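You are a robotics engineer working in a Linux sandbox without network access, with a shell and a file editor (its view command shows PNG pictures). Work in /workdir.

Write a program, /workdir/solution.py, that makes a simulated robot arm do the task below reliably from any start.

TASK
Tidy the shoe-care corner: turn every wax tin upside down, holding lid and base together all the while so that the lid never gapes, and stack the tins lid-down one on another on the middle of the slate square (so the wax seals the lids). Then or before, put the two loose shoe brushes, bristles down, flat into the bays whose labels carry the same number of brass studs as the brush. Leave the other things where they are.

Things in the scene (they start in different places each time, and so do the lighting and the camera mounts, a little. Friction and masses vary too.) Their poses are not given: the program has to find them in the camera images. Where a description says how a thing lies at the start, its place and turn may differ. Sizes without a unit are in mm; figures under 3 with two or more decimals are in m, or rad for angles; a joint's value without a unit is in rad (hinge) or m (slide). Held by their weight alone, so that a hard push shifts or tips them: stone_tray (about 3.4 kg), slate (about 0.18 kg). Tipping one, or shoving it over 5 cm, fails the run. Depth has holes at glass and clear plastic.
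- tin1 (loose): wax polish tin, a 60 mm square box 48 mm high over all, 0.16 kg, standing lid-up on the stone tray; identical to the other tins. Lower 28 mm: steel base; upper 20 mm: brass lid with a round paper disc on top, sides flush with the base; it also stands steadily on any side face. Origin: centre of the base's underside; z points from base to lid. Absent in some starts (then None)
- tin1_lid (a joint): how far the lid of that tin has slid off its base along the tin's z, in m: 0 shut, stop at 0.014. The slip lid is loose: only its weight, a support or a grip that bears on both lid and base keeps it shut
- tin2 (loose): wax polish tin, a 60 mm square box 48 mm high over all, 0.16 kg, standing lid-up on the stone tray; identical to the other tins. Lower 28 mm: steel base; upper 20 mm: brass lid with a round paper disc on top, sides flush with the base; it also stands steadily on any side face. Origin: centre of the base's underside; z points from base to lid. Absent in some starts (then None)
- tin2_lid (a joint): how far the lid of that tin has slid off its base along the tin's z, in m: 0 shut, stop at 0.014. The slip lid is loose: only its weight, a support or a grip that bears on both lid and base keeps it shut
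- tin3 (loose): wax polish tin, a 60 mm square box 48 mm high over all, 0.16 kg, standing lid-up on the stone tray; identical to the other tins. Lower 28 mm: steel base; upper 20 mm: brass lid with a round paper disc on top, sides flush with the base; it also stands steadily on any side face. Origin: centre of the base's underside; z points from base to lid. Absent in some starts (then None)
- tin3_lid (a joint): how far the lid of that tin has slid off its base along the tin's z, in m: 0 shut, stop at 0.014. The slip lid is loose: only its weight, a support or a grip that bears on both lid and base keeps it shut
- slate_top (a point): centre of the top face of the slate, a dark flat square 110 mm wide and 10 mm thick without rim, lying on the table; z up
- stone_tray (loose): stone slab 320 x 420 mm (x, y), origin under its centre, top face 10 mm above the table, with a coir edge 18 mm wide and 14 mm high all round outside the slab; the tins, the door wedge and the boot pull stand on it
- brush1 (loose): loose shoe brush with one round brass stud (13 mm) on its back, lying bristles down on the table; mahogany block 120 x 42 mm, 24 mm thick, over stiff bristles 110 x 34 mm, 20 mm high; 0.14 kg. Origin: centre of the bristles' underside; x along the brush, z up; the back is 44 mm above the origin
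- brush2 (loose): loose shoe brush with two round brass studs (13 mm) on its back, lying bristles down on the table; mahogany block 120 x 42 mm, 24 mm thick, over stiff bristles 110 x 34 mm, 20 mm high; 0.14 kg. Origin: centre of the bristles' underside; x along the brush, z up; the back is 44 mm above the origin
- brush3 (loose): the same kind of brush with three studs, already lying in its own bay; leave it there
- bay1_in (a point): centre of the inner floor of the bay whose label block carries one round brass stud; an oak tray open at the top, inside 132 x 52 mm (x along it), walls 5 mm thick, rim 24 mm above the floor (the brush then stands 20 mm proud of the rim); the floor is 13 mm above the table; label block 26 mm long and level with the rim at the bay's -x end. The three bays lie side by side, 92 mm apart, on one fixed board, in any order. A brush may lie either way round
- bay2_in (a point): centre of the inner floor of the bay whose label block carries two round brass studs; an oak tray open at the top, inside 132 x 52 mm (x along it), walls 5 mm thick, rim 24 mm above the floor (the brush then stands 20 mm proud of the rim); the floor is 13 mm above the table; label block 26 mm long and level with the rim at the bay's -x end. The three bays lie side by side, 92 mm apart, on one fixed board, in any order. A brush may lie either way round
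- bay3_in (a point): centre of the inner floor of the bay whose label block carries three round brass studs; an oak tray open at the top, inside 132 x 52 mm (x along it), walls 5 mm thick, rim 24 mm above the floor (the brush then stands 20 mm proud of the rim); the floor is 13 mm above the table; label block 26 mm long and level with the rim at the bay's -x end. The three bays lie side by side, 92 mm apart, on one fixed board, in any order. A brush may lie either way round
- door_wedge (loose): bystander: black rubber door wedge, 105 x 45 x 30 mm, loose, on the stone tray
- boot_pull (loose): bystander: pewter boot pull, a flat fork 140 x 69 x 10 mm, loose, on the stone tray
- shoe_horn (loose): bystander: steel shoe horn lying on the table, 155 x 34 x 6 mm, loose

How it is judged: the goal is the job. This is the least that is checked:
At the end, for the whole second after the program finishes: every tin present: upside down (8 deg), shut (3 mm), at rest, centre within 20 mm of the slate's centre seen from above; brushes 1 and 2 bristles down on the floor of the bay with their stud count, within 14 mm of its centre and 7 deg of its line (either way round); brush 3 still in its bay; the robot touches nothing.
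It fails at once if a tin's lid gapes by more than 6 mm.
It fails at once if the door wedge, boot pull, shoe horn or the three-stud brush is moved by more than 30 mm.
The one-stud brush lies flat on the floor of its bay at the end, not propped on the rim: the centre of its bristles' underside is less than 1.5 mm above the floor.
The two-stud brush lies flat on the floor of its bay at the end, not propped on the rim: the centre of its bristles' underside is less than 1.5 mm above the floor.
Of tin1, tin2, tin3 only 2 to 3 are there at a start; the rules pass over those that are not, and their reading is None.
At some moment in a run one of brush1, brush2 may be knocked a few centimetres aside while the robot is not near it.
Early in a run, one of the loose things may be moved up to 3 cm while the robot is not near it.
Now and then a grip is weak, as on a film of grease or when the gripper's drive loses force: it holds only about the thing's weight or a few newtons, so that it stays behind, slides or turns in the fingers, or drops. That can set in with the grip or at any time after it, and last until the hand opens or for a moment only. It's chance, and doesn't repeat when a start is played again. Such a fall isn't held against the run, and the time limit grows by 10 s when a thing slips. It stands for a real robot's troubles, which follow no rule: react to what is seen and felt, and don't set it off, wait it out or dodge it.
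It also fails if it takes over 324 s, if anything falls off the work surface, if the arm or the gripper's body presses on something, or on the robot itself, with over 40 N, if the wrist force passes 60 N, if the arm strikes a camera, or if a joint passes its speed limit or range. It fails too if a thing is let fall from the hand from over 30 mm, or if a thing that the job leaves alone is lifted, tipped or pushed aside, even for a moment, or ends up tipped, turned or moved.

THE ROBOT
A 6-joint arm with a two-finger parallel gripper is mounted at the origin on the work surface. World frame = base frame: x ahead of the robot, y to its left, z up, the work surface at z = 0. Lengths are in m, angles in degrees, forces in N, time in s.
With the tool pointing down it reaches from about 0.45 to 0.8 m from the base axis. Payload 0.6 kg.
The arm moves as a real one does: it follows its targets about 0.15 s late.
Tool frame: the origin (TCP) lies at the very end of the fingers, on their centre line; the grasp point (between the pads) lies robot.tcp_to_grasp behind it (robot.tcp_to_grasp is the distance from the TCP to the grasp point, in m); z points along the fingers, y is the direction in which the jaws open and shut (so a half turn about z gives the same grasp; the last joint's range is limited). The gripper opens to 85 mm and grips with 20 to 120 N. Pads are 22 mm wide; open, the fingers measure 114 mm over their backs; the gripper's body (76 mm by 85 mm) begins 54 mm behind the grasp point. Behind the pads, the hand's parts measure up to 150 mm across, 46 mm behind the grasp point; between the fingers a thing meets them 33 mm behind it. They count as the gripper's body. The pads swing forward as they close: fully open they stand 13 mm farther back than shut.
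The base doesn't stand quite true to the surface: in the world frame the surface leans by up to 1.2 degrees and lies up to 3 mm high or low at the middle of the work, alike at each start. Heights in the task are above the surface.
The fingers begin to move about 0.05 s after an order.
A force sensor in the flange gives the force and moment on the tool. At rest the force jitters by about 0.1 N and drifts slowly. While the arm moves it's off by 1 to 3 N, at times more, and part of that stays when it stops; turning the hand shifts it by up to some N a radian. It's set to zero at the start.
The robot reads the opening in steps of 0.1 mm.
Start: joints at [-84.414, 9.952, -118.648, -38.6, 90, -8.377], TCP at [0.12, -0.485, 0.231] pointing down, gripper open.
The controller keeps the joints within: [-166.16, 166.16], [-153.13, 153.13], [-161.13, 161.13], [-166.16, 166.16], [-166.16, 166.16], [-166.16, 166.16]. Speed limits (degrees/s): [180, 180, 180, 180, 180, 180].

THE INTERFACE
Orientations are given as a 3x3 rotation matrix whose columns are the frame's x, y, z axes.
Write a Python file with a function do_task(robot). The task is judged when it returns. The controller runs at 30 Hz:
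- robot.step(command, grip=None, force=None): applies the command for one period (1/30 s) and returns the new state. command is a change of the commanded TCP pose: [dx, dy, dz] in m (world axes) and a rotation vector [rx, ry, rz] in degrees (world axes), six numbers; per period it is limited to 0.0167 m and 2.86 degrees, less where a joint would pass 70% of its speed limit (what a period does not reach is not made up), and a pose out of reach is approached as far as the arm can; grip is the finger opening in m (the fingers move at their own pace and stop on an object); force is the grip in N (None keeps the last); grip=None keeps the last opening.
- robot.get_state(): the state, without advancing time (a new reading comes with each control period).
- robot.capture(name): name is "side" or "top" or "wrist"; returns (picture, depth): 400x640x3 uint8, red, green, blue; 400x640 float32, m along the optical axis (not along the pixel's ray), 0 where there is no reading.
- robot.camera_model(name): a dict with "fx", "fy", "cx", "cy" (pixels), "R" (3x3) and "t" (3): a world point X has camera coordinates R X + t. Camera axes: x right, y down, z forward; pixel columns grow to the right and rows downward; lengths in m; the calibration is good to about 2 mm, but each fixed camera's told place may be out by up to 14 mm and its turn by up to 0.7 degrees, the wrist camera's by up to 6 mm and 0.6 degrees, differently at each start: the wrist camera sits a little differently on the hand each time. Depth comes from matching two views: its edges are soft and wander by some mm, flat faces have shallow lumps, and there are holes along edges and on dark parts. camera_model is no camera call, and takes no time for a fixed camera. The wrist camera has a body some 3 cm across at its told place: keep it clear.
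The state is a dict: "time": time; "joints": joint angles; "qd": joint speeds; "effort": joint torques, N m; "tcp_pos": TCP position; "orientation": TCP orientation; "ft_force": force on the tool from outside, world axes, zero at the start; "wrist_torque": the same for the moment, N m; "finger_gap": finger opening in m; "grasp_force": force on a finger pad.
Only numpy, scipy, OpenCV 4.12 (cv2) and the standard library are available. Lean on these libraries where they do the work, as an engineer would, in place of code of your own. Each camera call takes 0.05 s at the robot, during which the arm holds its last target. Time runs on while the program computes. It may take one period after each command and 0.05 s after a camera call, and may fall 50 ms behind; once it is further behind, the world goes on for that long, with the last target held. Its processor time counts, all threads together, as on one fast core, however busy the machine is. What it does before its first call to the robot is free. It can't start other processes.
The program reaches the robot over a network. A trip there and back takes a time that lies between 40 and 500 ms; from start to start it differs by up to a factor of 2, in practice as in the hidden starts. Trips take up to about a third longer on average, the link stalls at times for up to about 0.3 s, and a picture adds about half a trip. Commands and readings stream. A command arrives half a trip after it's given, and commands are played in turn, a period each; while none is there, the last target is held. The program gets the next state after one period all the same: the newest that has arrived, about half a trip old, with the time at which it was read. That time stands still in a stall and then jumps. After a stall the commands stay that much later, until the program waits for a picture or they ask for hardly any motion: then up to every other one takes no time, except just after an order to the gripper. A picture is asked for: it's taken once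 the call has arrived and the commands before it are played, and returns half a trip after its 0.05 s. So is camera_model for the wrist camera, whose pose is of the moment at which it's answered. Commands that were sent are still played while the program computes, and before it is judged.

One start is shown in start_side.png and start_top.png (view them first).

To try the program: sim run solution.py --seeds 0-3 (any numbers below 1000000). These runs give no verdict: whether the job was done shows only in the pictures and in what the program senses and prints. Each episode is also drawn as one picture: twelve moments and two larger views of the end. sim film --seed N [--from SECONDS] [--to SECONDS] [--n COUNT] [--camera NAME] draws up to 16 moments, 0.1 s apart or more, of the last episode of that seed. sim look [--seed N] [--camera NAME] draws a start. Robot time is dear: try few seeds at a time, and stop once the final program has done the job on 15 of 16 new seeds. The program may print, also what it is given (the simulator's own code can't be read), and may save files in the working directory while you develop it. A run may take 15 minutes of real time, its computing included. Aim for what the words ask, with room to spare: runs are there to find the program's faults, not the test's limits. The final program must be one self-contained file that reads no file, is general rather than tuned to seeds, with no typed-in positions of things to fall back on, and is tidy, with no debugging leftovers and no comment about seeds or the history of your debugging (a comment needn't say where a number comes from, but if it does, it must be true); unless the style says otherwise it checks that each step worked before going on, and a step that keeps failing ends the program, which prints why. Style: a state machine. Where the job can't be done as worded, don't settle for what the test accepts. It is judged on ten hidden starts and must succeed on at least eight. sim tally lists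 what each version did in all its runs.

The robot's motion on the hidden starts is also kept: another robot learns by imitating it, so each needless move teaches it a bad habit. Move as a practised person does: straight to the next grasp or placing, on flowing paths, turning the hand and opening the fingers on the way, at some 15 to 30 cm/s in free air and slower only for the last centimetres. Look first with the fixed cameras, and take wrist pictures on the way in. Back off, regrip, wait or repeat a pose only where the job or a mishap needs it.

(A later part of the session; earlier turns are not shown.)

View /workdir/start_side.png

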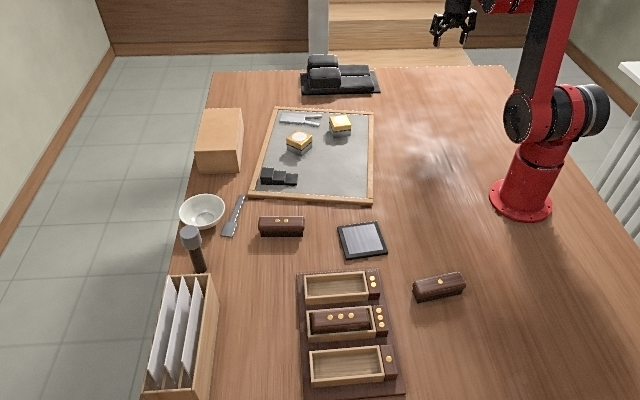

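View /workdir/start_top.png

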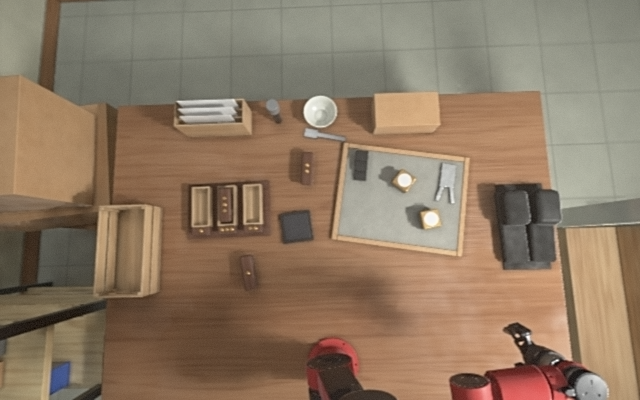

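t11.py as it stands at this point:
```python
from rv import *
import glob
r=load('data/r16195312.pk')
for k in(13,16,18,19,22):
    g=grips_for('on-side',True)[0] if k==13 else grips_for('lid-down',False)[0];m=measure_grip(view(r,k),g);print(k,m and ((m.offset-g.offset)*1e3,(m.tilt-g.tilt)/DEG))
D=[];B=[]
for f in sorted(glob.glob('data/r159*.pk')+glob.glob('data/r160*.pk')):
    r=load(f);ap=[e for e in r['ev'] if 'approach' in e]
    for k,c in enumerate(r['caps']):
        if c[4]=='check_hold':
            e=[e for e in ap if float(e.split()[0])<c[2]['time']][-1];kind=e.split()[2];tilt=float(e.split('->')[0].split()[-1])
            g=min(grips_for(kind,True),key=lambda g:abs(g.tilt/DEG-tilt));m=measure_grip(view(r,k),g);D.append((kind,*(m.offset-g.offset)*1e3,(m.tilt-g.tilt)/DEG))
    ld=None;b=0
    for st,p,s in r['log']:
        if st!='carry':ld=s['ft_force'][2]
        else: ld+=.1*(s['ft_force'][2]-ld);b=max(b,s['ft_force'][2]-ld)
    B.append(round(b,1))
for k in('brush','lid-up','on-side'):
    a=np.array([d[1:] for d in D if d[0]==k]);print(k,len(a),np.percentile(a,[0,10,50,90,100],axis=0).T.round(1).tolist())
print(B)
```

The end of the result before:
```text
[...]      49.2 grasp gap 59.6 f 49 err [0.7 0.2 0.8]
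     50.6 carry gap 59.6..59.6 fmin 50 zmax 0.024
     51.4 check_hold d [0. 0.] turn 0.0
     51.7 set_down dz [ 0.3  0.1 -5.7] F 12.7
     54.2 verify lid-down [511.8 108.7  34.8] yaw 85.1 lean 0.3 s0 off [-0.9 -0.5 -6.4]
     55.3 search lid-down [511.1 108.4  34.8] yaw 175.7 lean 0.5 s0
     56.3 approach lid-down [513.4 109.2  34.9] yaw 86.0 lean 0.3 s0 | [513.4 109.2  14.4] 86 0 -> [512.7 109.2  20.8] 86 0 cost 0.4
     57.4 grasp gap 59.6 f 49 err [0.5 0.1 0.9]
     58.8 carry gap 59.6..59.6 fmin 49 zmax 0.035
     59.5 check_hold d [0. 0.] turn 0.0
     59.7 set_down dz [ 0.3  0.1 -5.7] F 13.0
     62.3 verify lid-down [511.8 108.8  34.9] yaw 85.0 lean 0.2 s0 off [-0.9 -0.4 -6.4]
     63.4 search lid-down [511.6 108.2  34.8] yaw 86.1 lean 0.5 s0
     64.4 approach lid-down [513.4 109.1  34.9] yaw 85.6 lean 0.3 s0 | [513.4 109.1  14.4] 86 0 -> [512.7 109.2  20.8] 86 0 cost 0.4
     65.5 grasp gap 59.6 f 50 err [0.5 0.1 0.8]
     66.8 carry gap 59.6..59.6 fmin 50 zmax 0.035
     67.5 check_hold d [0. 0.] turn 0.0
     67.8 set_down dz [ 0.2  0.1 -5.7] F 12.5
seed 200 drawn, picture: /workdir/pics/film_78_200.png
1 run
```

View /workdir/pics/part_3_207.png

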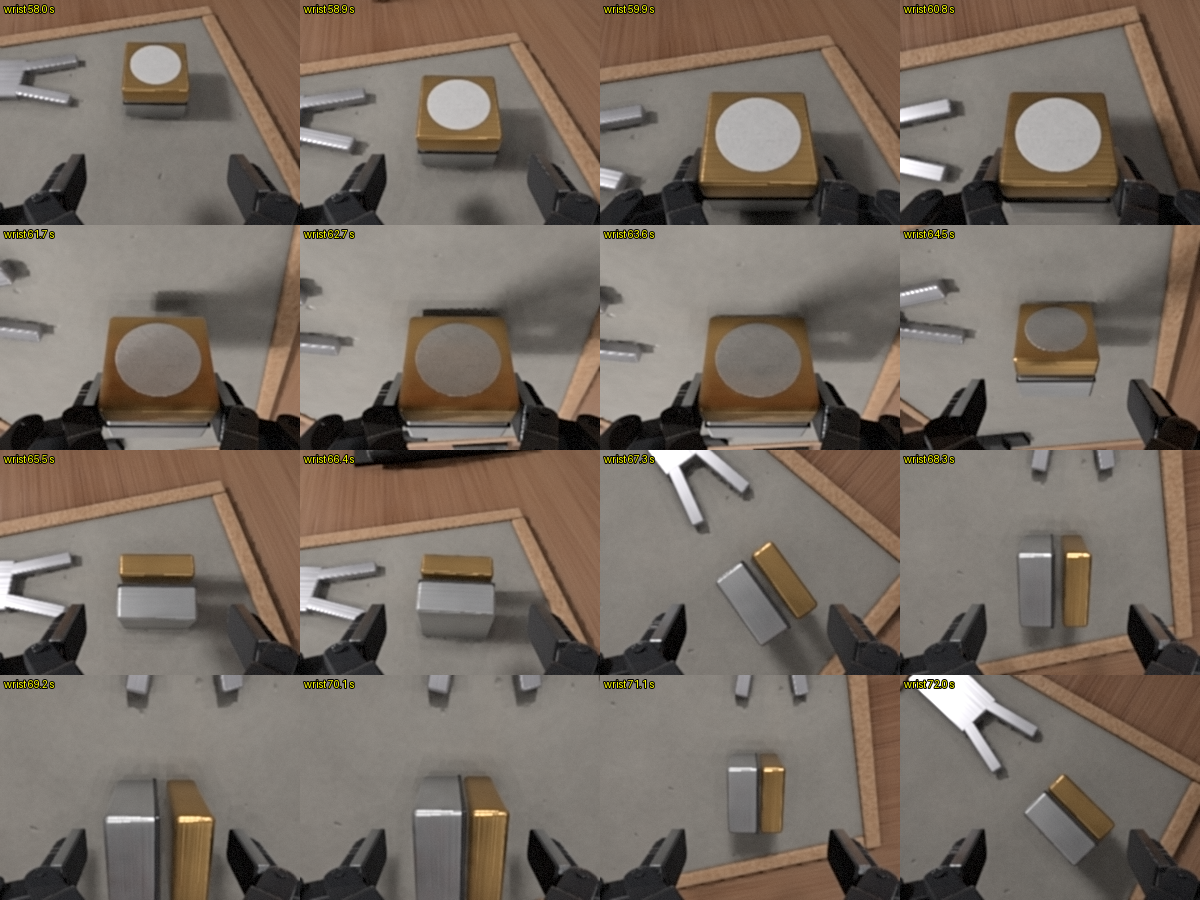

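```bash
cd /workdir && sim film --seed 207 --from 59.6 --to 61.1 --n 16 --camera wrist; cat ev.py; ls -t data/*.pk | wc -l
```

View /workdir/pics/film_78_200.png

```text
picture: /workdir/pics/part_4_207.png
import sys,pickle
for f in sys.argv[1:]: print('\n'.join(pickle.load(open(f,'rb'))['ev']))
62
```

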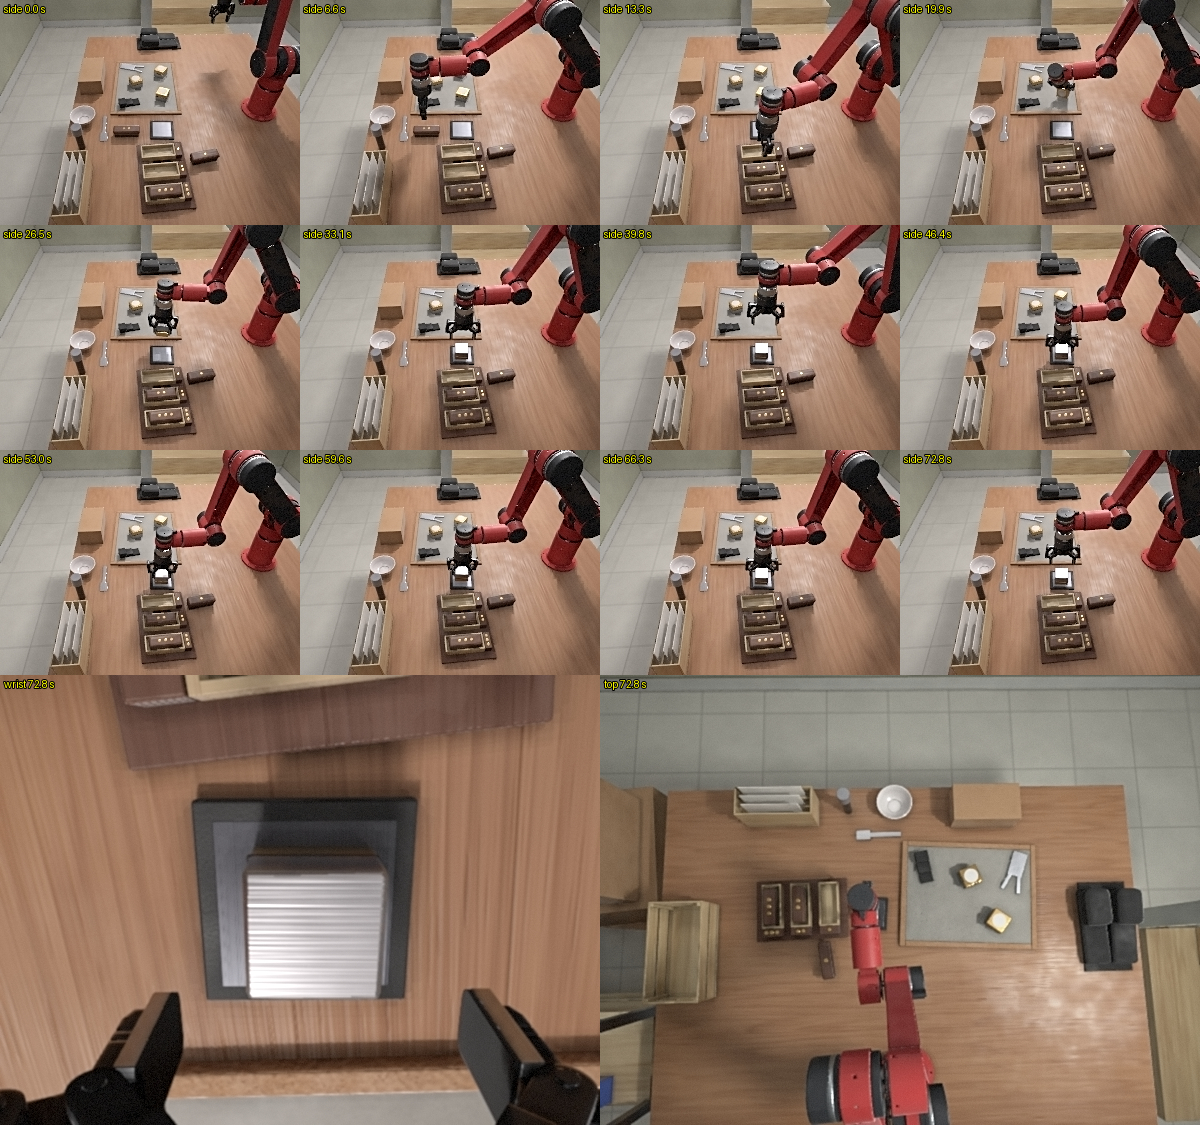

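View /workdir/pics/part_4_207.png

```bash
cd /workdir && cat replay.py; sed -n 322,336p src/e_job.py
```

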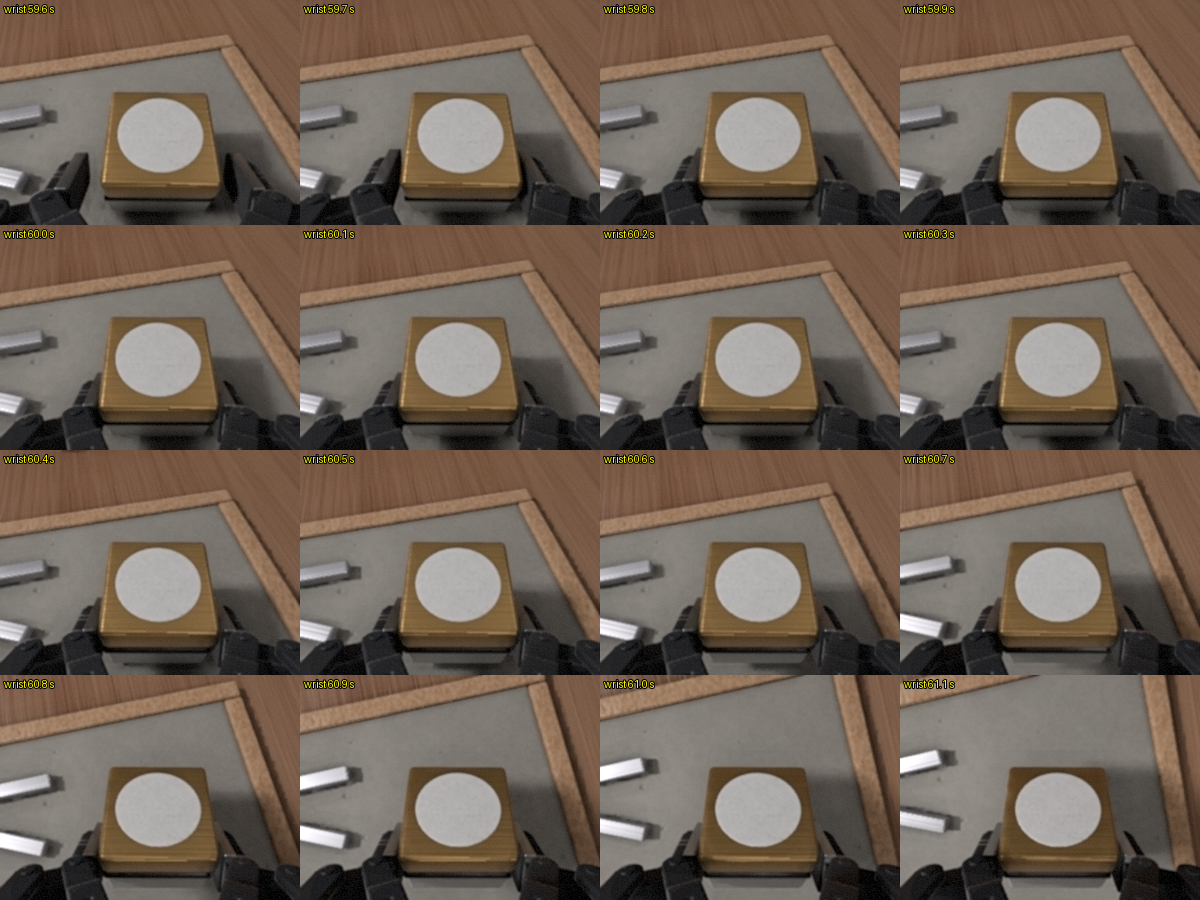

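```text
from rv import *
import lib,sys
def replay(f,hook):
    r=load(f);L=iter(r['log']);Cp=iter(r['caps']);d=load('data/c0.pk')
    class R:
        s=r['caps'][0][2];m=None
        def get_state(_):return _.s
        def step(_,*a,**k):_.s=next(L)[2];return _.s
        def capture(_,n):c=next(Cp);_.s=c[2];_.m=c[3];return c[1]
        def camera_model(_,n):return _.m
    j=Job(R())
    def cal(): j.arm.robot.capture('wrist');j.arm.lens,j.arm.camera_R,j.arm.camera=r['cam']
    j.arm.calibrate_wrist=cal;hook(j)
    try:j.run()
    except (StopIteration,Failure) as e:print('end',e)
def explain(j):
    t=j.thing;o=j.obstacles(t);print('hand',j.arm.pose[3:]/DEG,t.centre)
    pl=resting_places(o,t,'on-side',j.slate);print(len(pl),[(round(wrap(p.yaw)/DEG),round(float(c),1)) for p,c in pl[:14]])
    for g,p,_,rk in pick_options(t,True):
        print(np.round(p[3:]/DEG),o.clearance([shifted(p,back=b) for b in(0,.05,.11)],.085,at_work=True),round(solve_arm(shifted(p,back=.11)[None])[1][0]/DEG),'place',o.clearance([shifted(g.pose(t.centre+[0,0,.006],p[3],-QUARTER),back=b) for b in(0,.05,.11)],.085,at_work=True))
    i,k=j.world.cells(t.centre);print((o.height[i-14:i+15:2,k-14:k+15:2]*1000).round().astype(int))
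if __name__=='__main__':
    def hook(j):
        rt=j.retry
        def r2(s,w):
            if 'another' in w: explain(j);raise Failure('x')
            return rt(s,w)
        j.retry=r2
    for f in sys.argv[1:]:replay(f,hook)
        # What the top camera was out by here, it is out by elsewhere too.
        offset = (board.centre - rough.centre) * [1, 1, 0]
        self.world.shift(offset)
        self.slate = self.slate + offset
        for thing in self.loose:
            thing.centre = thing.centre + offset + [0, 0, self.world.table @ [*thing.centre[:2], 1]]
        self.take_in(view)
        return State.CHOOSE

    def choose(self):
        """Settle on the next thing: brushes first, then what lies on the slate, then the handiest."""
        if self.missing(tins=True) > 0 or self.missing(tins=False) > 0:
            return State.SEARCH
        if not self.loose:
            return State.FINAL_CHECK
```

```bash
cd /workdir && cat > t11.py <<'EOF'
import pickle,glob,os,numpy as np
np.set_printoptions(precision=1,suppress=True,linewidth=220)
n=0
for f in sorted(glob.glob('data/r*.pk'),key=os.path.getmtime):
    r=pickle.load(open(f,'rb'));L=r.get('log')
    if not L or len(L[0])!=3: continue
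    for i in range(1,len(L)):
        if L[i][0]=='carry' and L[i-1][0]=='grasp':
            n+=1
            j=i
            while j<len(L) and L[j][0] in('carry','check_hold','set_down','put_aside'): j+=1
            S=[l[2] for l in L[i-3:j]];F=np.array([s['grasp_force'] for s in S]);G=np.array([s['finger_gap'] for s in S]);T=np.array([s['time'] for s in S]);Z=np.array([s['tcp_pos'][2] for s in S])
            k=[k for k in range(3,len(F)-10) if F[k]<.8*F[:k].max() and G[k]<G[3]+.001]
            if k:
                k=k[0];tilt=np.degrees(L[i][1][4])
                if G[3]>.05 or 1: print(f[5:-3],f"{'tin' if G[3]>.05 else 'br '} tilt{tilt:.0f} cz{L[i][1][2]*1000:.0f} dt {T[k]-T[3]:.2f} dz {(Z[k]-Z[3])*1000:.1f} cmd {(L[i-3+k][1][2]-L[i][1][2])*1000:.1f} len {T[-1]-T[3]:.1f}",F[k-1:k+20:2].round().astype(int),((Z[k:k+20:3]-Z[3])*1000),(G[k-1:k+20:4]*1000))
print(n)
EOF
python3 t11.py
```

```text
r15073399 tin tilt55 cz30 dt 0.33 dz 0.7 cmd 12.5 len 3.5 [57 33 62 62 62 62 62 62 62 62 62] [ 0.7  5.1 13.2 24.1 36.4 45.4 48.6] [59.3 59.2 59.2 59.2 59.2 59.2]
r15207248 br  tilt0 cz25 dt 1.70 dz 99.5 cmd 64.8 len 4.0 [38 14 11 42 42 42 42 42 43 43 43] [99.5 78.7 60.1 51.1 51.4 51.2 49.4] [41.1 41.7 40.8 40.8 40.8 40.8]
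r15230456 br  tilt0 cz28 dt 0.23 dz -0.7 cmd 4.8 len 0.9 [39 10  7  6  4  0  0  0  0  0  0] [-0.7 -0.1  6.1 15.6 25.3 36.3 47.5] [41.1 41.8 41.8 30.7  7.9  0. ]
r15230456 tin tilt55 cz29 dt 0.23 dz -0.1 cmd 4.8 len 3.8 [53 28 26 62 62 62 62 62 62 62 62] [-0.1  1.8  6.5 16.7 28.9 39.3 45.9] [59.5 59.7 59.3 59.3 59.3 59.3]
r15521777 br  tilt0 cz25 dt 1.07 dz 55.2 cmd 72.0 len 5.1 [37 11 43 43 43 43 43 43 43 43 43] [55.2 63.3 71.3 78.4 83.4 83.6 77.2] [41.2 40.8 40.8 40.8 40.8 40.8]
r15521777 br  tilt0 cz27 dt 0.63 dz 13.2 cmd 34.0 len 4.8 [37 12 43 43 43 43 43 43 43 43 43] [13.2 23.9 34.5 44.5 54.8 64.4 72.3] [41.2 41.  41.  41.  41.  41. ]
r15524087 tin tilt55 cz47 dt 3.40 dz 72.3 cmd 70.6 len 4.3 [57 13 11 11 11 11 11 11 11 60 61] [72.3 71.8 71.4 71.4 71.2 71.2 71.3] [59.3 59.9 59.9 59.9 59.9 59.3]
r15744755 br  tilt0 cz27 dt 2.52 dz 46.8 cmd 38.9 len 6.9 [38 14 41 43 43 43 43 43 43 43 43] [46.8 42.5 37.6 42.2 45.2 44.4 44.6] [41.1 40.8 40.8 40.8 40.8 40.8]
r15771960 br  tilt0 cz25 dt 1.27 dz 62.6 cmd 60.3 len 1.9 [38  0  0  0  0  1  0  0  0  0] [62.6 60.6 56.6 55.6 50.2 50.7] [41.1 46.  41.3 21.4  0. ]
r15771960 tin tilt55 cz48 dt 1.31 dz 26.2 cmd 20.1 len 1.9 [0 0 3 2 1 7 1 0 0 0] [26.2 23.8 21.7 17.  17.4 18.  17.9] [64.  44.6 24.4 35.3 55.1]
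r15948664 tin tilt55 cz48 dt 3.35 dz 17.9 cmd 16.4 len 4.2 [56 15 13 13 13 13 13 13 13 59 59] [17.9 17.2 16.9 17.  17.  16.8 16.8] [59.3 59.9 59.9 59.9 59.9 59.3]
r16195312 tin tilt55 cz47 dt 1.93 dz 5.3 cmd -2.1 len 8.6 [ 0 51 55 56 57 58 58 57 57 57 57] [5.3 6.1 6.2 6.2 6.4 6.4 6.4] [63.  56.6 56.6 56.6 56.6 56.6]
r16205838 tin tilt55 cz30 dt 1.07 dz 31.4 cmd 34.8 len 1.6 [61  0  0  0  0  0  0  0  0] [31.4 33.9 35.4 35.9 37.  35.7] [59.3 63.  53.5 33.5 13.5]
r16211815 tin tilt55 cz47 dt 0.53 dz 6.1 cmd 19.6 len 5.0 [60 12 62 62 62 62 62 62 62 62 62] [ 6.1 15.  21.5 26.2 31.2 35.2 39.6] [59.3 59.2 59.2 59.2 59.2 59.2]
r16213329 tin tilt55 cz49 dt 2.61 dz 37.8 cmd 43.0 len 8.4 [56 20 18 18 18 17 62 62 62 62 62] [37.8 38.3 45.6 54.1 56.7 56.8 56.8] [59.  59.7 59.7 58.8 58.8 58.8]
r16333290 tin tilt55 cz47 dt 1.93 dz 6.1 cmd 16.5 len 8.1 [ 0 53 53 53 53 53 53 53 53 53 53] [ 6.1 10.7 13.4 14.  15.4 15.6 15.9] [63.  55.4 55.2 55.1 55.1 55.1]
r16340756 tin tilt55 cz30 dt 1.90 dz 25.9 cmd 24.1 len 4.8 [58 15 63 63 63 63 63 63 63 63 63] [25.9 23.4 26.2 26.6 27.6 28.2 27.3] [59.3 59.2 59.2 59.2 59.2 59.2]
r16340756 tin tilt55 cz30 dt 1.73 dz 34.2 cmd 35.1 len 4.4 [ 3 56 55 55 55 55 55 55 55 55 55] [34.2 32.6 35.1 43.2 48.7 48.7 47.8] [63.  58.2 58.2 58.2 58.2 58.2]
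r16340756 tin tilt55 cz48 dt 0.80 dz 24.8 cmd 40.2 len 4.4 [62 44 43 43 42 42 42 42 42 42 42] [24.8 32.9 40.3 48.2 56.4 65.5 74. ] [59.3 59.5 59.5 59.5 59.5 59.5]
r16342827 tin tilt55 cz45 dt 1.40 dz 15.6 cmd 14.6 len 2.0 [62  0  0  0  0  0  0  0  0  0  0] [15.6 14.  13.1 13.7 13.4 13.2 13.8] [59.3 63.  63.  48.6 28.5  8.4]
r16500950 tin tilt55 cz50 dt 0.70 dz 17.8 cmd 25.2 len 4.7 [ 51  13 134 131 131 131 131 131 131 131 131] [17.8 22.  24.6 26.4 27.4 27.3 27.2] [59.3 58.1 58.1 58.1 58.1 58.1]
r16545790 br  tilt0 cz28 dt 1.40 dz 77.2 cmd 80.1 len 5.4 [ 38  14 125 124 124 124 124 124 124 124 124] [77.2 79.  79.7 79.8 79.3 75.9 71.7] [41.1 38.7 38.7 38.7 38.7 38.7]
r16563418 tin tilt55 cz26 dt 1.87 dz 35.2 cmd 34.4 len 5.1 [ 57  17 131 132 132 132 132 132 132 132 132] [35.2 33.9 39.  39.2 39.8 40.3 39.9] [59.3 58.2 58.2 58.2 58.2 58.2]
r17174359 tin tilt55 cz23 dt 0.43 dz 1.5 cmd 12.5 len 4.3 [ 57  20 131 131 131 131 131 131 131 131 131] [ 1.5  7.6 15.7 24.3 33.  41.8 50.7] [59.3 58.3 58.3 58.3 58.3 58.3]
341
```

```bash
cd /workdir && cat > t12.py <<'EOF'
import pickle,glob,os,numpy as np
np.set_printoptions(precision=1,suppress=True,linewidth=220)
for f in sorted(glob.glob('data/r*.pk'),key=os.path.getmtime):
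    r=pickle.load(open(f,'rb'));L=r.get('log')
    if not L or len(L[0])!=3: continue
    for i in range(1,len(L)):
        if L[i][0]=='carry' and L[i-1][0]=='grasp':
            j=i
            while j<len(L) and L[j][0]=='carry': j+=1
            if j<len(L) and L[j][0] in('approach','put_aside'):
                S=[l[2] for l in L[i-4:i+26]];F=np.array([s['grasp_force'] for s in S]);G=np.array([s['finger_gap'] for s in S]);T=np.array([s['time'] for s in S]);Z=np.array([s['tcp_pos'][2] for s in S]);C=np.array([l[1][2] for l in L[i-4:i+26]]);W=np.array([s['ft_force'][2] for s in S])
                print(f[5:-3],L[j][0],'tilt',round(np.degrees(L[i][1][4])),'z',round(C[0]*1000),'t',round(T[4],1));print('  F',F.round().astype(int));print('  G',G*1000);print('  Z',(Z-Z[3])*1000);print('  C',(C-C[3])*1000);print('  W',W)
EOF
python3 t12.py
```

```text
r15560342 approach tilt 0 z 24 t 8.0
  F [ 0  0  0 37 37 38 38 38 38 38 29 16 13 12 12  0  0  0  0  0  0  0  0  0  0  0  0  0  0  0]
  G [54.8 49.8 44.7 41.2 41.2 41.2 41.2 41.2 41.2 41.2 41.5 41.7 41.7 41.7 41.7 43.1 47.6 52.5 57.3 62.2 67.  71.7 74.6 75.  75.  75.  75.  75.  75.  75. ]
  Z [-0.5 -0.5 -0.5  0.  -0.2 -0.2 -0.2 -0.2 -0.2 -0.2 -0.3 -0.4 -0.4 -0.6 -0.6 -0.6 -0.5 -0.6 -0.5 -0.5 -0.4 -0.4 -0.5 -0.4 -0.4 -0.3  0.1  1.   2.5  4.5]
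  C [ 0.   0.   0.   0.   0.   0.   0.   0.1  0.3  0.5  0.9  1.5  2.4  0.6  0.6  0.6  0.6  0.6  0.6  0.6  0.8  1.2  2.   3.4  5.4  8.1 11.4 15.2 19.4 24. ]
  W [ 0.1  0.3  0.3  2.7  0.5  0.3  4.3  2.1  2.3  2.6  0.6  1.7  1.   0.9  0.2 -0.5  0.4 -0.4  0.1 -0.2 -0.1  0.1  0.  -0.3 -0.  -0.2 -0.1 -0.1 -0.5 -1.5]
r15562184 approach tilt 55 z 49 t 50.0
  F [ 0  0  0 61 61 61 61 61 61 56 16  6  4  4  0  0  0  0  0  0  0  0  0  0  0  0  0  0  0  0]
  G [71.7 67.  62.2 59.3 59.3 59.3 59.3 59.3 59.3 59.3 59.9 60.  60.  60.  60.2 64.5 69.3 73.8 78.2 82.5 84.8 84.9 85.  85.  85.  85.  85.  85.  85.  85. ]
  Z [-0.3 -0.3 -0.3  0.  -0.   0.   0.   0.   0.  -0.  -0.1 -0.1 -0.2 -0.2 -0.2 -0.3 -0.5 -0.7 -0.7 -0.6 -0.7 -0.7 -0.8 -0.7 -0.5 -0.1  0.4  1.   2.   3.4]
  C [ 0.   0.   0.   0.   0.   0.   0.   0.1  0.3  0.5  0.9  1.5  0.6  0.6  0.6  0.6  0.6  0.6  0.6  0.7  0.9  1.4  2.2  3.3  4.8  6.7  8.9 11.4 14.  16.6]
  W [-0.4 -0.1 -0.3 -0.1 -0.1  0.1  0.2  0.5  0.5 -0.1  0.  -0.1 -0.1 -0.  -0.2  0.1 -0.7 -0.9 -0.7 -0.6 -0.3 -0.5 -0.6 -0.7 -0.5 -0.2 -0.7 -0.7 -1.2 -2.2]
r15567971 approach tilt 55 z 47 t 66.0
  F [ 0  0  0 61 61 61 61 61 61 61 61 42 32 29 29  0  0  0  0  0  0  0  0  0  0  0  0  0  0  0]
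  G [71.7 67.  62.2 59.3 59.3 59.3 59.3 59.3 59.3 59.3 59.3 59.6 59.6 59.7 59.7 60.2 64.4 69.  73.6 78.  82.4 84.7 84.9 85.  85.  85.  85.  85.  85.  85. ]
  Z [-0.4 -0.4 -0.4  0.   0.   0.   0.   0.   0.  -0.  -0.  -0.1 -0.1 -0.1 -0.1 -0.1 -0.1 -0.2 -0.3 -0.3 -0.2 -0.1 -0.2 -0.3 -0.3 -0.2 -0.1  0.1  0.7  1.7]
  C [ 0.   0.   0.   0.   0.   0.   0.   0.1  0.3  0.5  0.9  1.5  2.4  0.7  0.7  0.7  0.7  0.7  0.7  0.7  0.8  1.   1.5  2.3  3.4  4.9  6.8  9.  11.5 14.1]
  W [-0.3 -0.2 -0.3 -0.2  0.4  0.6  0.9  1.2  1.3  1.3  1.5  0.9  1.2  0.9  0.5 -0.5  0.2  0.1 -0.4 -0.5 -0.3  0.2 -0.1 -0.6 -0.6 -0.2 -0.1 -0.7 -1.4 -1.1]
r15579942 approach tilt 0 z 29 t 15.6
  F [ 0  0  0 35 38 38 38 38 38 38 38 38 25 23 22 21  4  0  0  0  0  0  0  0  0  0  0  0  0  0]
  G [56.1 51.  46.  41.2 41.1 41.1 41.1 41.1 41.1 41.1 41.1 41.1 41.5 41.5 41.5 41.5 42.  46.2 51.  55.9 60.7 65.5 70.3 74.2 75.  75.  75.  75.  75.  75. ]
  Z [-0.  -0.1 -0.2  0.   0.6  0.2  0.   0.   0.   0.   0.   0.  -0.1 -0.1 -0.1 -0.1 -0.   0.2  0.3  0.3  0.2  0.2  0.2  0.3  0.3  0.2  0.2  0.3  0.6  1.5]
  C [ 0.   0.   0.   0.   0.   0.   0.   0.1  0.3  0.5  0.9  1.5  2.4  3.6  0.7  0.7  0.7  0.7  0.7  0.7  0.7  0.8  1.3  2.1  3.5  5.5  8.1 11.4 15.3 19.5]
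  W [ 0.1  0.1  0.1 16.2 -0.1 -0.2  0.1  0.6  0.   1.2  1.1  1.   1.6  0.1  0.6  0.3 -0.6  0.   0.4  0.4  0.2  0.2  0.2  0.5  0.5  0.4  0.2  0.  -0.5 -1.1]
r15712424 approach tilt 55 z 31 t 28.1
  F [ 0  0  0 61 61 61 61 61 61 61 39 13  5  4  0  0  0  0  0  0  0  0  0  0  0  0  0  0  0  0]
  G [71.7 67.  62.2 59.3 59.3 59.3 59.3 59.3 59.3 59.3 59.6 59.9 60.  60.  60.2 64.5 69.3 73.8 78.2 82.5 84.8 84.9 85.  85.  85.  85.  85.  85.  85.  85. ]
  Z [-0.3 -0.3 -0.3  0.  -0.   0.  -0.  -0.  -0.  -0.  -0.1 -0.2 -0.2 -0.3 -0.4 -0.5 -0.7 -0.8 -0.9 -0.9 -0.8 -0.7 -0.6 -0.5 -0.3  0.   0.5  1.1  2.1  3.5]
  C [ 0.   0.   0.   0.   0.   0.   0.   0.1  0.3  0.5  0.9  1.5  0.7  0.7  0.7  0.7  0.7  0.7  0.7  0.8  1.   1.5  2.3  3.4  4.9  6.8  9.  11.5 14.  16.7]
  W [-3.8 -3.7 -3.9 -3.6 -2.9 -2.8 -2.  -2.  -2.2 -1.7 -2.4 -2.7 -3.1 -3.2 -3.5 -3.6 -3.9 -3.4 -3.5 -3.5 -3.3 -3.5 -3.7 -3.9 -4.1 -4.1 -4.7 -4.3 -4.2 -4.3]
r15712424 approach tilt 55 z 46 t 54.5
  F [ 0  0  0 62 62 62 62 62 62 62 46 35 33 32  1  0  0  0  0  0  0  0  0  0  0  0  0  0  0  0]
  G [70.4 65.8 61.  59.3 59.3 59.3 59.3 59.3 59.3 59.3 59.5 59.6 59.6 59.6 60.1 64.3 68.9 73.6 78.  82.3 84.7 84.9 85.  85.  85.  85.  85.  85.  85.  85. ]
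  Z [-0.2 -0.2 -0.2  0.  -0.  -0.  -0.  -0.  -0.  -0.  -0.  -0.1 -0.1 -0.1 -0.1 -0.2 -0.3 -0.2 -0.1 -0.2 -0.2 -0.2 -0.2 -0.2 -0.2 -0.1  0.3  1.1  2.2  3.6]
  C [ 0.   0.   0.   0.   0.   0.   0.   0.1  0.3  0.5  0.9  1.5  0.4  0.4  0.4  0.4  0.4  0.4  0.4  0.5  0.8  1.3  2.   3.2  4.7  6.6  8.8 11.2 13.8 16.5]
  W [-4.2 -3.9 -3.8 -3.7 -3.4 -3.7 -3.2 -3.5 -3.1 -2.9 -3.7 -3.4 -3.9 -3.7 -4.4 -3.9 -4.3 -4.2 -3.8 -3.6 -3.4 -3.7 -3.9 -4.  -4.  -4.9 -5.3 -4.6 -4.9 -5.4]
r15771960 approach tilt 55 z 48 t 41.2
  F [ 0  0  0 59 59 59 59 59 59 59 59 59 59 59 59 59 59 59 59 59 59 59 59 59 59 59 59 59 59 59]
  G [71.7 67.  62.2 59.3 59.3 59.3 59.3 59.3 59.3 59.3 59.3 59.3 59.3 59.3 59.3 59.3 59.3 59.3 59.3 59.3 59.3 59.3 59.3 59.3 59.3 59.3 59.3 59.3 59.3 59.3]
  Z [-0.2 -0.2 -0.3  0.  -0.1 -0.1 -0.1 -0.1 -0.1 -0.1 -0.1 -0.1 -0.1 -0.1  0.1  0.5  1.1  2.5  4.   6.   8.3 10.  12.3 15.1 16.7 19.  20.2 21.5 22.6 23.4]
  C [ 0.   0.   0.   0.   0.   0.   0.   0.1  0.3  0.5  0.9  1.5  2.4  3.6  5.3  7.3  9.6 12.1 14.6 16.9 19.  20.7 22.1 23.1 23.9 24.5 25.  25.4 25.8 26.2]
  W [-1.9 -1.9 -3.1 -1.7 -2.8 -1.2 -1.4 -1.3 -1.1 -1.  -0.8 -1.3 -1.9 -2.9 -3.3 -3.  -3.6 -5.1 -4.5 -4.1 -3.9 -3.5 -3.9 -3.1 -2.9 -3.1 -2.4 -2.5 -3.9 -2.9]
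r15771960 approach tilt 68 z 46 t 49.7
  F [ 0  0  0 58 56 56 56 56 56 56 56 56 56 56 56 56 56 56 56 56 56 56 56 56 56 56 56 56 56 56]
  G [71.7 67.  62.2 59.3 59.3 59.3 59.3 59.3 59.3 59.3 59.3 59.3 59.3 59.3 59.3 59.3 59.3 59.3 59.3 59.3 59.3 59.3 59.3 59.3 59.3 59.3 59.3 59.3 59.3 59.3]
  Z [-0.3 -0.3 -0.3  0.   0.   0.   0.   0.  -0.  -0.   0.  -0.  -0.  -0.   0.1  0.3  0.6  1.2  2.3  4.1  5.8  8.9 10.7 13.  15.5 17.  18.2 19.1 19.6 20.3]
  C [ 0.   0.   0.   0.   0.   0.   0.   0.1  0.3  0.5  0.9  1.5  2.4  3.6  5.3  7.3  9.6 11.9 14.3 16.4 18.3 19.7 20.8 21.6 22.2 22.6 22.8 23.  23.  23. ]
  W [-1.4 -2.1 -2.2  0.5  0.2  0.1  0.3  0.2  0.6  0.6  0.5  0.7  0.9  0.4 -0.6 -1.1 -2.5 -3.8 -4.5 -4.9 -4.5 -4.9 -4.9 -5.2 -5.9 -4.4 -4.3 -3.6 -4.  -4. ]
r15968356 approach tilt 0 z 28 t 17.0
  F [ 0  0  0 38 38 40 38 38 38 38 38 15 10  9  8  0  0  0  0  0  0  0  0  0  0  0  0  0  0  0]
  G [54.8 49.8 44.7 41.1 41.1 41.1 41.1 41.1 41.1 41.1 41.2 41.7 41.8 41.8 41.8 43.1 47.8 52.5 57.5 62.2 67.  71.7 74.6 75.  75.  75.  75.  75.  75.  75. ]
  Z [-0.4 -0.4 -0.5  0.   0.3 -0.3 -0.2 -0.2 -0.3 -0.2 -0.3 -0.4 -0.4 -0.5 -0.4 -0.5 -0.5 -0.5 -0.6 -0.5 -0.4 -0.3 -0.2 -0.2 -0.2 -0.3 -0.1  0.5  1.9  3.9]
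  C [ 0.   0.   0.   0.   0.   0.   0.   0.1  0.3  0.5  0.9  1.5  2.4  0.4  0.4  0.4  0.4  0.4  0.4  0.4  0.6  1.   1.8  3.2  5.2  7.8 11.1 15.  19.2 23.8]
  W [-0.4 -0.2  0.1  0.7 -0.   5.  -1.9  1.7  0.5  0.2  0.1  0.8 -0.9 -0.4 -0.8 -1.1 -0.4 -0.6 -0.7 -1.2 -1.2 -1.4 -1.2 -1.1 -1.2 -1.3 -1.5 -1.8 -1.7 -2.9]
r16049097 approach tilt 55 z 47 t 52.5
  F [ 0  0  0 61 61 61 61 61 61 61 33 25 24 23  0  0  0  0  0  0  0  0  0  0  0  0  0  0  0  0]
  G [71.7 67.  62.2 59.3 59.3 59.3 59.3 59.3 59.3 59.3 59.6 59.7 59.7 59.7 60.2 64.4 69.  73.6 78.1 82.4 84.7 84.9 85.  85.  85.  85.  85.  85.  85.  85. ]
  Z [-0.3 -0.3 -0.3  0.  -0.   0.   0.  -0.   0.   0.  -0.1 -0.1 -0.1 -0.1 -0.1 -0.2 -0.3 -0.2 -0.2 -0.2 -0.2 -0.3 -0.2 -0.2 -0.3 -0.2  0.2  1.   2.1  3.6]
  C [ 0.   0.   0.   0.   0.   0.   0.   0.1  0.3  0.5  0.9  1.5  0.5  0.5  0.5  0.5  0.5  0.5  0.5  0.6  0.8  1.3  2.1  3.2  4.7  6.6  8.8 11.3 13.9 16.5]
  W [-2.  -2.  -1.9 -1.9 -1.2 -1.1 -0.8 -0.9 -0.6 -0.6 -0.7 -1.3 -1.3 -1.3 -1.8 -1.4 -1.8 -1.3 -1.7 -1.7 -1.6 -1.8 -1.7 -1.6 -1.8 -2.6 -2.8 -2.3 -2.4 -2.3]
r16085837 approach tilt 0 z 28 t 16.3
  F [ 0  0  1 39 39 39 39 39 39 39 39 17 14 12 12  0  0  0  0  0  0  0  0  0  0  0  0  0  0  0]
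  G [54.8 49.8 44.7 41.1 41.1 41.1 41.1 41.1 41.1 41.1 41.1 41.6 41.7 41.7 41.7 43.1 47.6 53.7 58.6 63.4 68.2 72.7 74.6 75.  75.  75.  75.  75.  75.  75. ]
  Z [-0.4 -0.4 -0.5  0.   0.4 -0.3 -0.2 -0.3 -0.3 -0.3 -0.3 -0.3 -0.4 -0.4 -0.4 -0.4 -0.6 -0.8 -0.8 -0.7 -0.5 -0.5 -0.5 -0.6 -0.6 -0.6 -0.1  0.5  2.3  3.9]
  C [ 0.   0.   0.   0.   0.   0.   0.   0.1  0.3  0.5  0.9  1.5  2.4  0.8  0.8  0.8  0.8  0.8  0.8  0.8  1.   1.4  2.2  3.6  5.6  8.2 11.5 15.4 19.6 24.1]
  W [-0.1 -0.1  1.   1.   0.8  1.7 -1.3  0.9  1.8  0.9  1.3  0.1 -0.2  0.4  0.8  0.3  0.4  0.1 -0.   0.2  0.1  0.2  0.1 -0.1 -0.1 -0.  -1.1 -0.6  0.2 -0.5]
r16085837 approach tilt 55 z 48 t 53.4
  F [ 0  0  6 60 60 60 60 60 60 56 24 21 20 20  0  0  0  0  0  0  0  0  0  0  0  0  0  0  0  0]
  G [69.3 64.6 59.9 59.3 59.3 59.3 59.3 59.3 59.3 59.3 59.7 59.7 59.7 59.7 62.2 66.8 70.2 75.9 80.3 84.2 84.8 85.  85.  85.  85.  85.  85.  85.  85.  85. ]
  Z [-0.1 -0.1 -0.1  0.   0.   0.   0.   0.   0.  -0.  -0.  -0.1 -0.1 -0.1 -0.2 -0.3 -0.4 -0.4 -0.3 -0.2 -0.2 -0.3 -0.4 -0.4 -0.2  0.2  1.1  2.2  3.7  5.7]
  C [ 0.   0.   0.   0.   0.   0.   0.   0.1  0.3  0.5  0.9  1.5  0.4  0.4  0.4  0.4  0.4  0.4  0.5  0.7  1.2  2.   3.1  4.7  6.6  8.8 11.2 13.8 16.5 19.2]
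  W [2.5 2.4 6.2 3.  4.2 2.4 3.4 3.2 3.3 2.3 3.2 2.4 3.  2.9 2.2 2.3 2.1 2.3 2.6 2.6 2.6 2.6 2.7 2.6 2.6 2.6 2.  1.9 1.7 1.2]
r16211815 approach tilt 55 z 48 t 67.0
  F [ 0  0  0 62 62 62 62 62 62 62 56 13  8  7  7  0  0  0  0  0  0  0  0  0  0  0  0  0  0  0]
  G [71.7 67.  63.4 59.3 59.3 59.3 59.3 59.3 59.3 59.3 59.3 59.9 59.9 60.  60.  64.5 69.2 72.7 78.2 82.5 84.8 84.9 85.  85.  85.  85.  85.  85.  85.  85. ]
  Z [-0.4 -0.3 -0.3  0.   0.   0.   0.   0.   0.   0.   0.  -0.1 -0.1 -0.2 -0.1  0.1  0.1 -0.  -0.2 -0.2 -0.   0.1 -0.  -0.3 -0.4 -0.3  0.5  1.6  3.1  5.1]
  C [ 0.   0.   0.   0.   0.   0.   0.   0.1  0.3  0.5  0.9  1.5  2.4  0.6  0.6  0.6  0.6  0.6  0.6  0.7  1.   1.4  2.2  3.4  4.9  6.8  9.  11.4 14.  16.7]
  W [-3.9 -3.6 -3.8 -3.7 -3.5 -2.5 -2.3 -2.2 -2.3 -2.3 -3.2 -3.2 -3.5 -3.8 -4.  -3.4 -3.4 -3.3 -3.6 -3.6 -3.2 -3.5 -3.1 -3.6 -3.8 -4.2 -3.8 -3.3 -3.1 -3.7]
r16340756 approach tilt 0 z 24 t 8.1
  F [ 0  0  0 36 38 38 38 38 38 38 38 38 22 19 18 18  1  0  0  0  0  0  0  0  0  0  0  0  0  0]
  G [56.1 52.3 46.  41.2 41.2 41.2 41.2 41.2 41.2 41.2 41.2 41.2 41.5 41.6 41.6 41.6 42.1 45.1 49.9 56.1 60.9 65.6 70.3 73.7 75.  75.  75.  75.  75.  75. ]
  Z [-0.2 -0.2 -0.2  0.   0.3  0.   0.  -0.  -0.  -0.  -0.  -0.  -0.1 -0.1 -0.1 -0.1 -0.   0.3  0.5  0.4  0.1 -0.1 -0.1 -0.1 -0.1 -0.1  0.   0.2  0.8  2.1]
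  C [ 0.   0.   0.   0.   0.   0.   0.   0.1  0.3  0.5  0.9  1.5  2.4  3.6  0.6  0.6  0.6  0.6  0.6  0.6  0.6  0.8  1.2  2.   3.4  5.4  8.  11.3 15.2 19.4]
  W [-0.3 -0.4 -0.2 13.8 -0.7  1.3 -0.6  1.5  2.1  1.3  2.   1.7  2.1  0.5  0.8 -1.6 -1.7 -0.3 -0.3 -0.4 -0.6 -0.4 -0.  -0.2 -0.4 -0.3  0.2 -0.7 -1.4 -1.5]
r16342827 approach tilt 0 z 25 t 7.8
  F [ 0  0  0 36 38 39 39 39 39 39 39 28 16 13  0  0  0  0  0  0  0  0  0  0  0  0  0  0  0  0]
  G [56.1 51.  46.  41.2 41.1 41.1 41.1 41.1 41.1 41.1 41.1 41.5 41.7 41.7 42.2 46.5 51.3 56.2 61.  65.8 70.4 74.3 75.  75.  75.  75.  75.  75.  75.  75. ]
  Z [-0.2 -0.2 -0.2  0.   0.2  0.   0.  -0.  -0.  -0.  -0.  -0.1 -0.2 -0.2 -0.2 -0.1 -0.  -0.1 -0.2 -0.1 -0.   0.  -0.  -0.   0.2  1.   2.4  4.4  6.9  9.9]
  C [ 0.   0.   0.   0.   0.   0.   0.   0.1  0.3  0.5  0.9  1.5  2.4  0.6  0.6  0.6  0.6  0.6  0.7  0.8  1.2  2.1  3.4  5.4  8.1 11.4 15.2 19.5 24.  28.7]
  W [-0.4 -0.2 -0.5 14.  -0.9  2.5  1.4  1.8  3.1  1.7  1.9 -0.2  1.1 -0.6 -0.8 -0.4 -0.1 -0.4 -0.9 -0.7 -0.8 -0.9 -0.8 -0.9 -1.2 -1.2 -0.6 -0.8 -1.7 -2.1]
r16342827 approach tilt 55 z 28 t 66.4
  F [ 0  0  0 62 62 62 62 62 62 62 56 17 12 10 10  0  0  0  0  0  0  0  0  0  0  0  0  0  0  0]
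  G [71.7 67.  62.2 59.3 59.3 59.3 59.3 59.3 59.3 59.3 59.3 59.9 59.9 59.9 59.9 64.5 69.2 73.8 78.2 82.5 84.8 84.9 85.  85.  85.  85.  85.  85.  85.  85. ]
  Z [-0.3 -0.3 -0.4  0.  -0.1 -0.1 -0.1 -0.1 -0.1 -0.1 -0.1 -0.2 -0.2 -0.2 -0.2 -0.3 -0.4 -0.5 -0.5 -0.4 -0.3 -0.4 -0.5 -0.5 -0.6 -0.4  0.2  0.9  2.7  4.7]
  C [ 0.   0.   0.   0.   0.   0.   0.   0.1  0.3  0.5  0.9  1.5  2.4  0.5  0.5  0.5  0.5  0.5  0.6  0.6  0.9  1.4  2.1  3.3  4.8  6.7  8.9 11.3 13.9 16.6]
  W [-1.4 -1.2 -1.3  0.9 -1.3 -0.5 -0.5 -0.4 -0.2 -0.5 -1.2 -1.  -0.8 -1.  -1.  -0.8 -1.2 -1.4 -1.2 -0.8 -1.2 -1.6 -1.1 -1.5 -2.  -2.2 -1.6 -1.3 -1.5 -2.4]
r16342827 approach tilt 55 z 45 t 75.8
  F [ 0  0  0 62 62 62 62 62 62 62 62 62 44 40 38  3  0  0  0  0  0  0  0  0  0  0  0  0  0  0]
  G [71.7 67.  63.4 59.3 59.3 59.3 59.3 59.3 59.3 59.3 59.3 59.3 59.5 59.6 59.6 60.1 63.1 68.9 73.5 78.  82.3 84.7 84.9 85.  85.  85.  85.  85.  85.  85. ]
  Z [-0.4 -0.3 -0.4  0.   0.   0.   0.   0.   0.  -0.   0.   0.  -0.  -0.1 -0.1 -0.   0.1  0.1 -0.  -0.2 -0.3 -0.3 -0.3 -0.3 -0.2 -0.1 -0.   0.4  1.3  2.7]
  C [ 0.   0.   0.   0.   0.   0.   0.   0.1  0.3  0.5  0.9  1.5  2.4  3.6  0.7  0.7  0.7  0.7  0.7  0.7  0.8  1.   1.5  2.3  3.4  5.   6.9  9.1 11.5 14.1]
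  W [-1.2 -1.2 -1.4 -0.9 -1.   0.3 -0.1 -0.1 -0.  -0.2 -0.1  0.1  0.  -0.2 -1.3 -2.1 -1.4 -1.3 -1.5 -1.4 -1.5 -1.2 -1.  -1.4 -1.  -0.9 -1.  -1.8 -2.1 -2.6]
r16500950 approach tilt 55 z 21 t 27.3
  F [ 0  0  0 57 57 57 57 57 57 57 57 35 17 14 14  0  0  0  0  0  0  0  0  0  0  0  0  0  0  0]
  G [70.4 65.8 61.  59.3 59.3 59.3 59.3 59.3 59.3 59.3 59.3 59.6 59.9 59.9 59.9 61.2 65.6 70.3 74.8 79.3 83.5 84.8 84.9 85.  85.  85.  85.  85.  85.  85. ]
  Z [-0.2 -0.2 -0.2  0.  -0.   0.  -0.   0.   0.   0.  -0.  -0.1 -0.1 -0.1 -0.1  0.   0.2 -0.  -0.1  0.1  0.1 -0.   0.   0.1  0.1 -0.  -0.   0.4  1.2  2.4]
  C [ 0.   0.   0.   0.   0.   0.   0.   0.1  0.3  0.5  0.9  1.5  2.4  0.4  0.4  0.4  0.4  0.4  0.4  0.4  0.5  0.8  1.3  2.   3.2  4.7  6.6  8.8 11.2 13.8]
  W [-0.2 -0.1 -0.2  0.7  0.9  1.1  1.1  1.2  1.4  1.5  1.3  0.1  0.6  0.3 -0.2 -0.4  0.2 -0.6 -0.5  0.3  0.2 -0.6 -0.4  0.   0.5 -0.3 -0.9 -0.7 -1.1 -0.9]
r16500950 put_aside tilt 55 z 50 t 52.9
  F [  0   0   1  56  56  56  56  56  56  56  56  56  56  56  56  56  56  56  56  56  56  56  56  56  51  17  13  12 134 131]
  G [70.4 65.8 61.  59.3 59.3 59.3 59.3 59.3 59.3 59.3 59.3 59.3 59.3 59.3 59.3 59.3 59.3 59.3 59.3 59.3 59.3 59.3 59.3 59.3 59.3 59.9 59.9 59.9 58.1 58.1]
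  Z [-0.2 -0.2 -0.3  0.  -0.   0.  -0.  -0.  -0.  -0.  -0.  -0.  -0.  -0.  -0.   0.   0.1  0.3  1.2  2.8  5.1  7.8 10.5 13.2 15.6 17.7 19.5 20.9 22.  23. ]
  C [ 0.   0.   0.   0.   0.   0.   0.   0.1  0.3  0.5  0.9  1.5  2.4  3.6  5.3  7.3  9.6 12.1 14.5 16.8 18.8 20.6 22.  23.2 24.3 25.2 26.1 26.8 27.4 27.7]
  W [-0.  -0.2  0.6 -0.8 -0.6 -0.1  0.7  0.3  0.8  0.7  0.5  0.7  0.7  0.8  0.  -0.6 -1.1 -2.5 -3.  -3.6 -2.4 -2.3 -2.4 -2.3 -2.5 -2.8 -1.6 -1.3 -3.3 -1. ]
r16556223 approach tilt 55 z 25 t 42.1
  F [ 0  0  7 57 57 57 57 57 57 57 38 31 30 29  0  0  0  0  0  0  0  0  0  0  0  0  0  0  0  0]
  G [69.3 64.6 59.9 59.3 59.3 59.3 59.3 59.3 59.3 59.3 59.6 59.6 59.7 59.7 62.1 66.7 71.3 75.9 80.3 84.  84.9 85.  85.  85.  85.  85.  85.  85.  85.  85. ]
  Z [-0.2 -0.2 -0.1  0.  -0.  -0.  -0.  -0.  -0.  -0.  -0.1 -0.1 -0.1 -0.1 -0.2 -0.4 -0.6 -0.6 -0.6 -0.7 -0.7 -0.6 -0.5 -0.2  0.1  0.7  1.6  2.8  4.4  6.4]
  C [ 0.   0.   0.   0.   0.   0.   0.   0.1  0.3  0.5  0.9  1.5  0.6  0.6  0.6  0.6  0.6  0.6  0.7  0.9  1.4  2.2  3.3  4.8  6.7  8.9 11.4 14.  16.6 19.4]
  W [1.2 1.3 2.1 1.7 1.7 1.6 2.  1.9 2.1 2.4 2.3 2.1 2.1 2.1 1.3 1.6 1.1 1.6 1.7 1.6 1.2 1.3 1.5 1.  1.2 1.  1.  0.6 0.6 1. ]
r16563418 approach tilt 55 z 26 t 26.2
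  F [ 0  0  0 57 58 58 58 58 58 57 57 37 29 27  0  0  0  0  0  0  0  0  0  0  0  0  0  0  0  0]
  G [71.7 67.  62.2 59.3 59.3 59.3 59.3 59.3 59.3 59.3 59.3 59.6 59.7 59.7 60.2 64.4 69.  73.6 78.  82.4 84.7 84.9 85.  85.  85.  85.  85.  85.  85.  85. ]
  Z [-0.1 -0.1 -0.1  0.   0.   0.   0.   0.   0.   0.   0.  -0.  -0.  -0.  -0.  -0.1 -0.3 -0.5 -0.5 -0.5 -0.4 -0.4 -0.4 -0.5 -0.5 -0.4  0.1  1.2  2.8  4.7]
  C [ 0.   0.   0.   0.   0.   0.   0.   0.1  0.3  0.5  0.9  1.5  2.4  0.5  0.5  0.5  0.5  0.5  0.5  0.6  0.9  1.3  2.1  3.3  4.8  6.7  8.9 11.3 13.9 16.6]
  W [-1.4 -1.3 -1.2 -0.8 -1.2 -0.4 -0.5 -0.6 -0.8 -0.7 -1.  -0.8 -0.2 -0.5 -0.8 -0.9 -1.3 -1.6 -1.5 -1.3 -1.2 -1.6 -1.1 -1.4 -1.5 -1.7 -1.5 -1.8 -1.6 -1.3]
```

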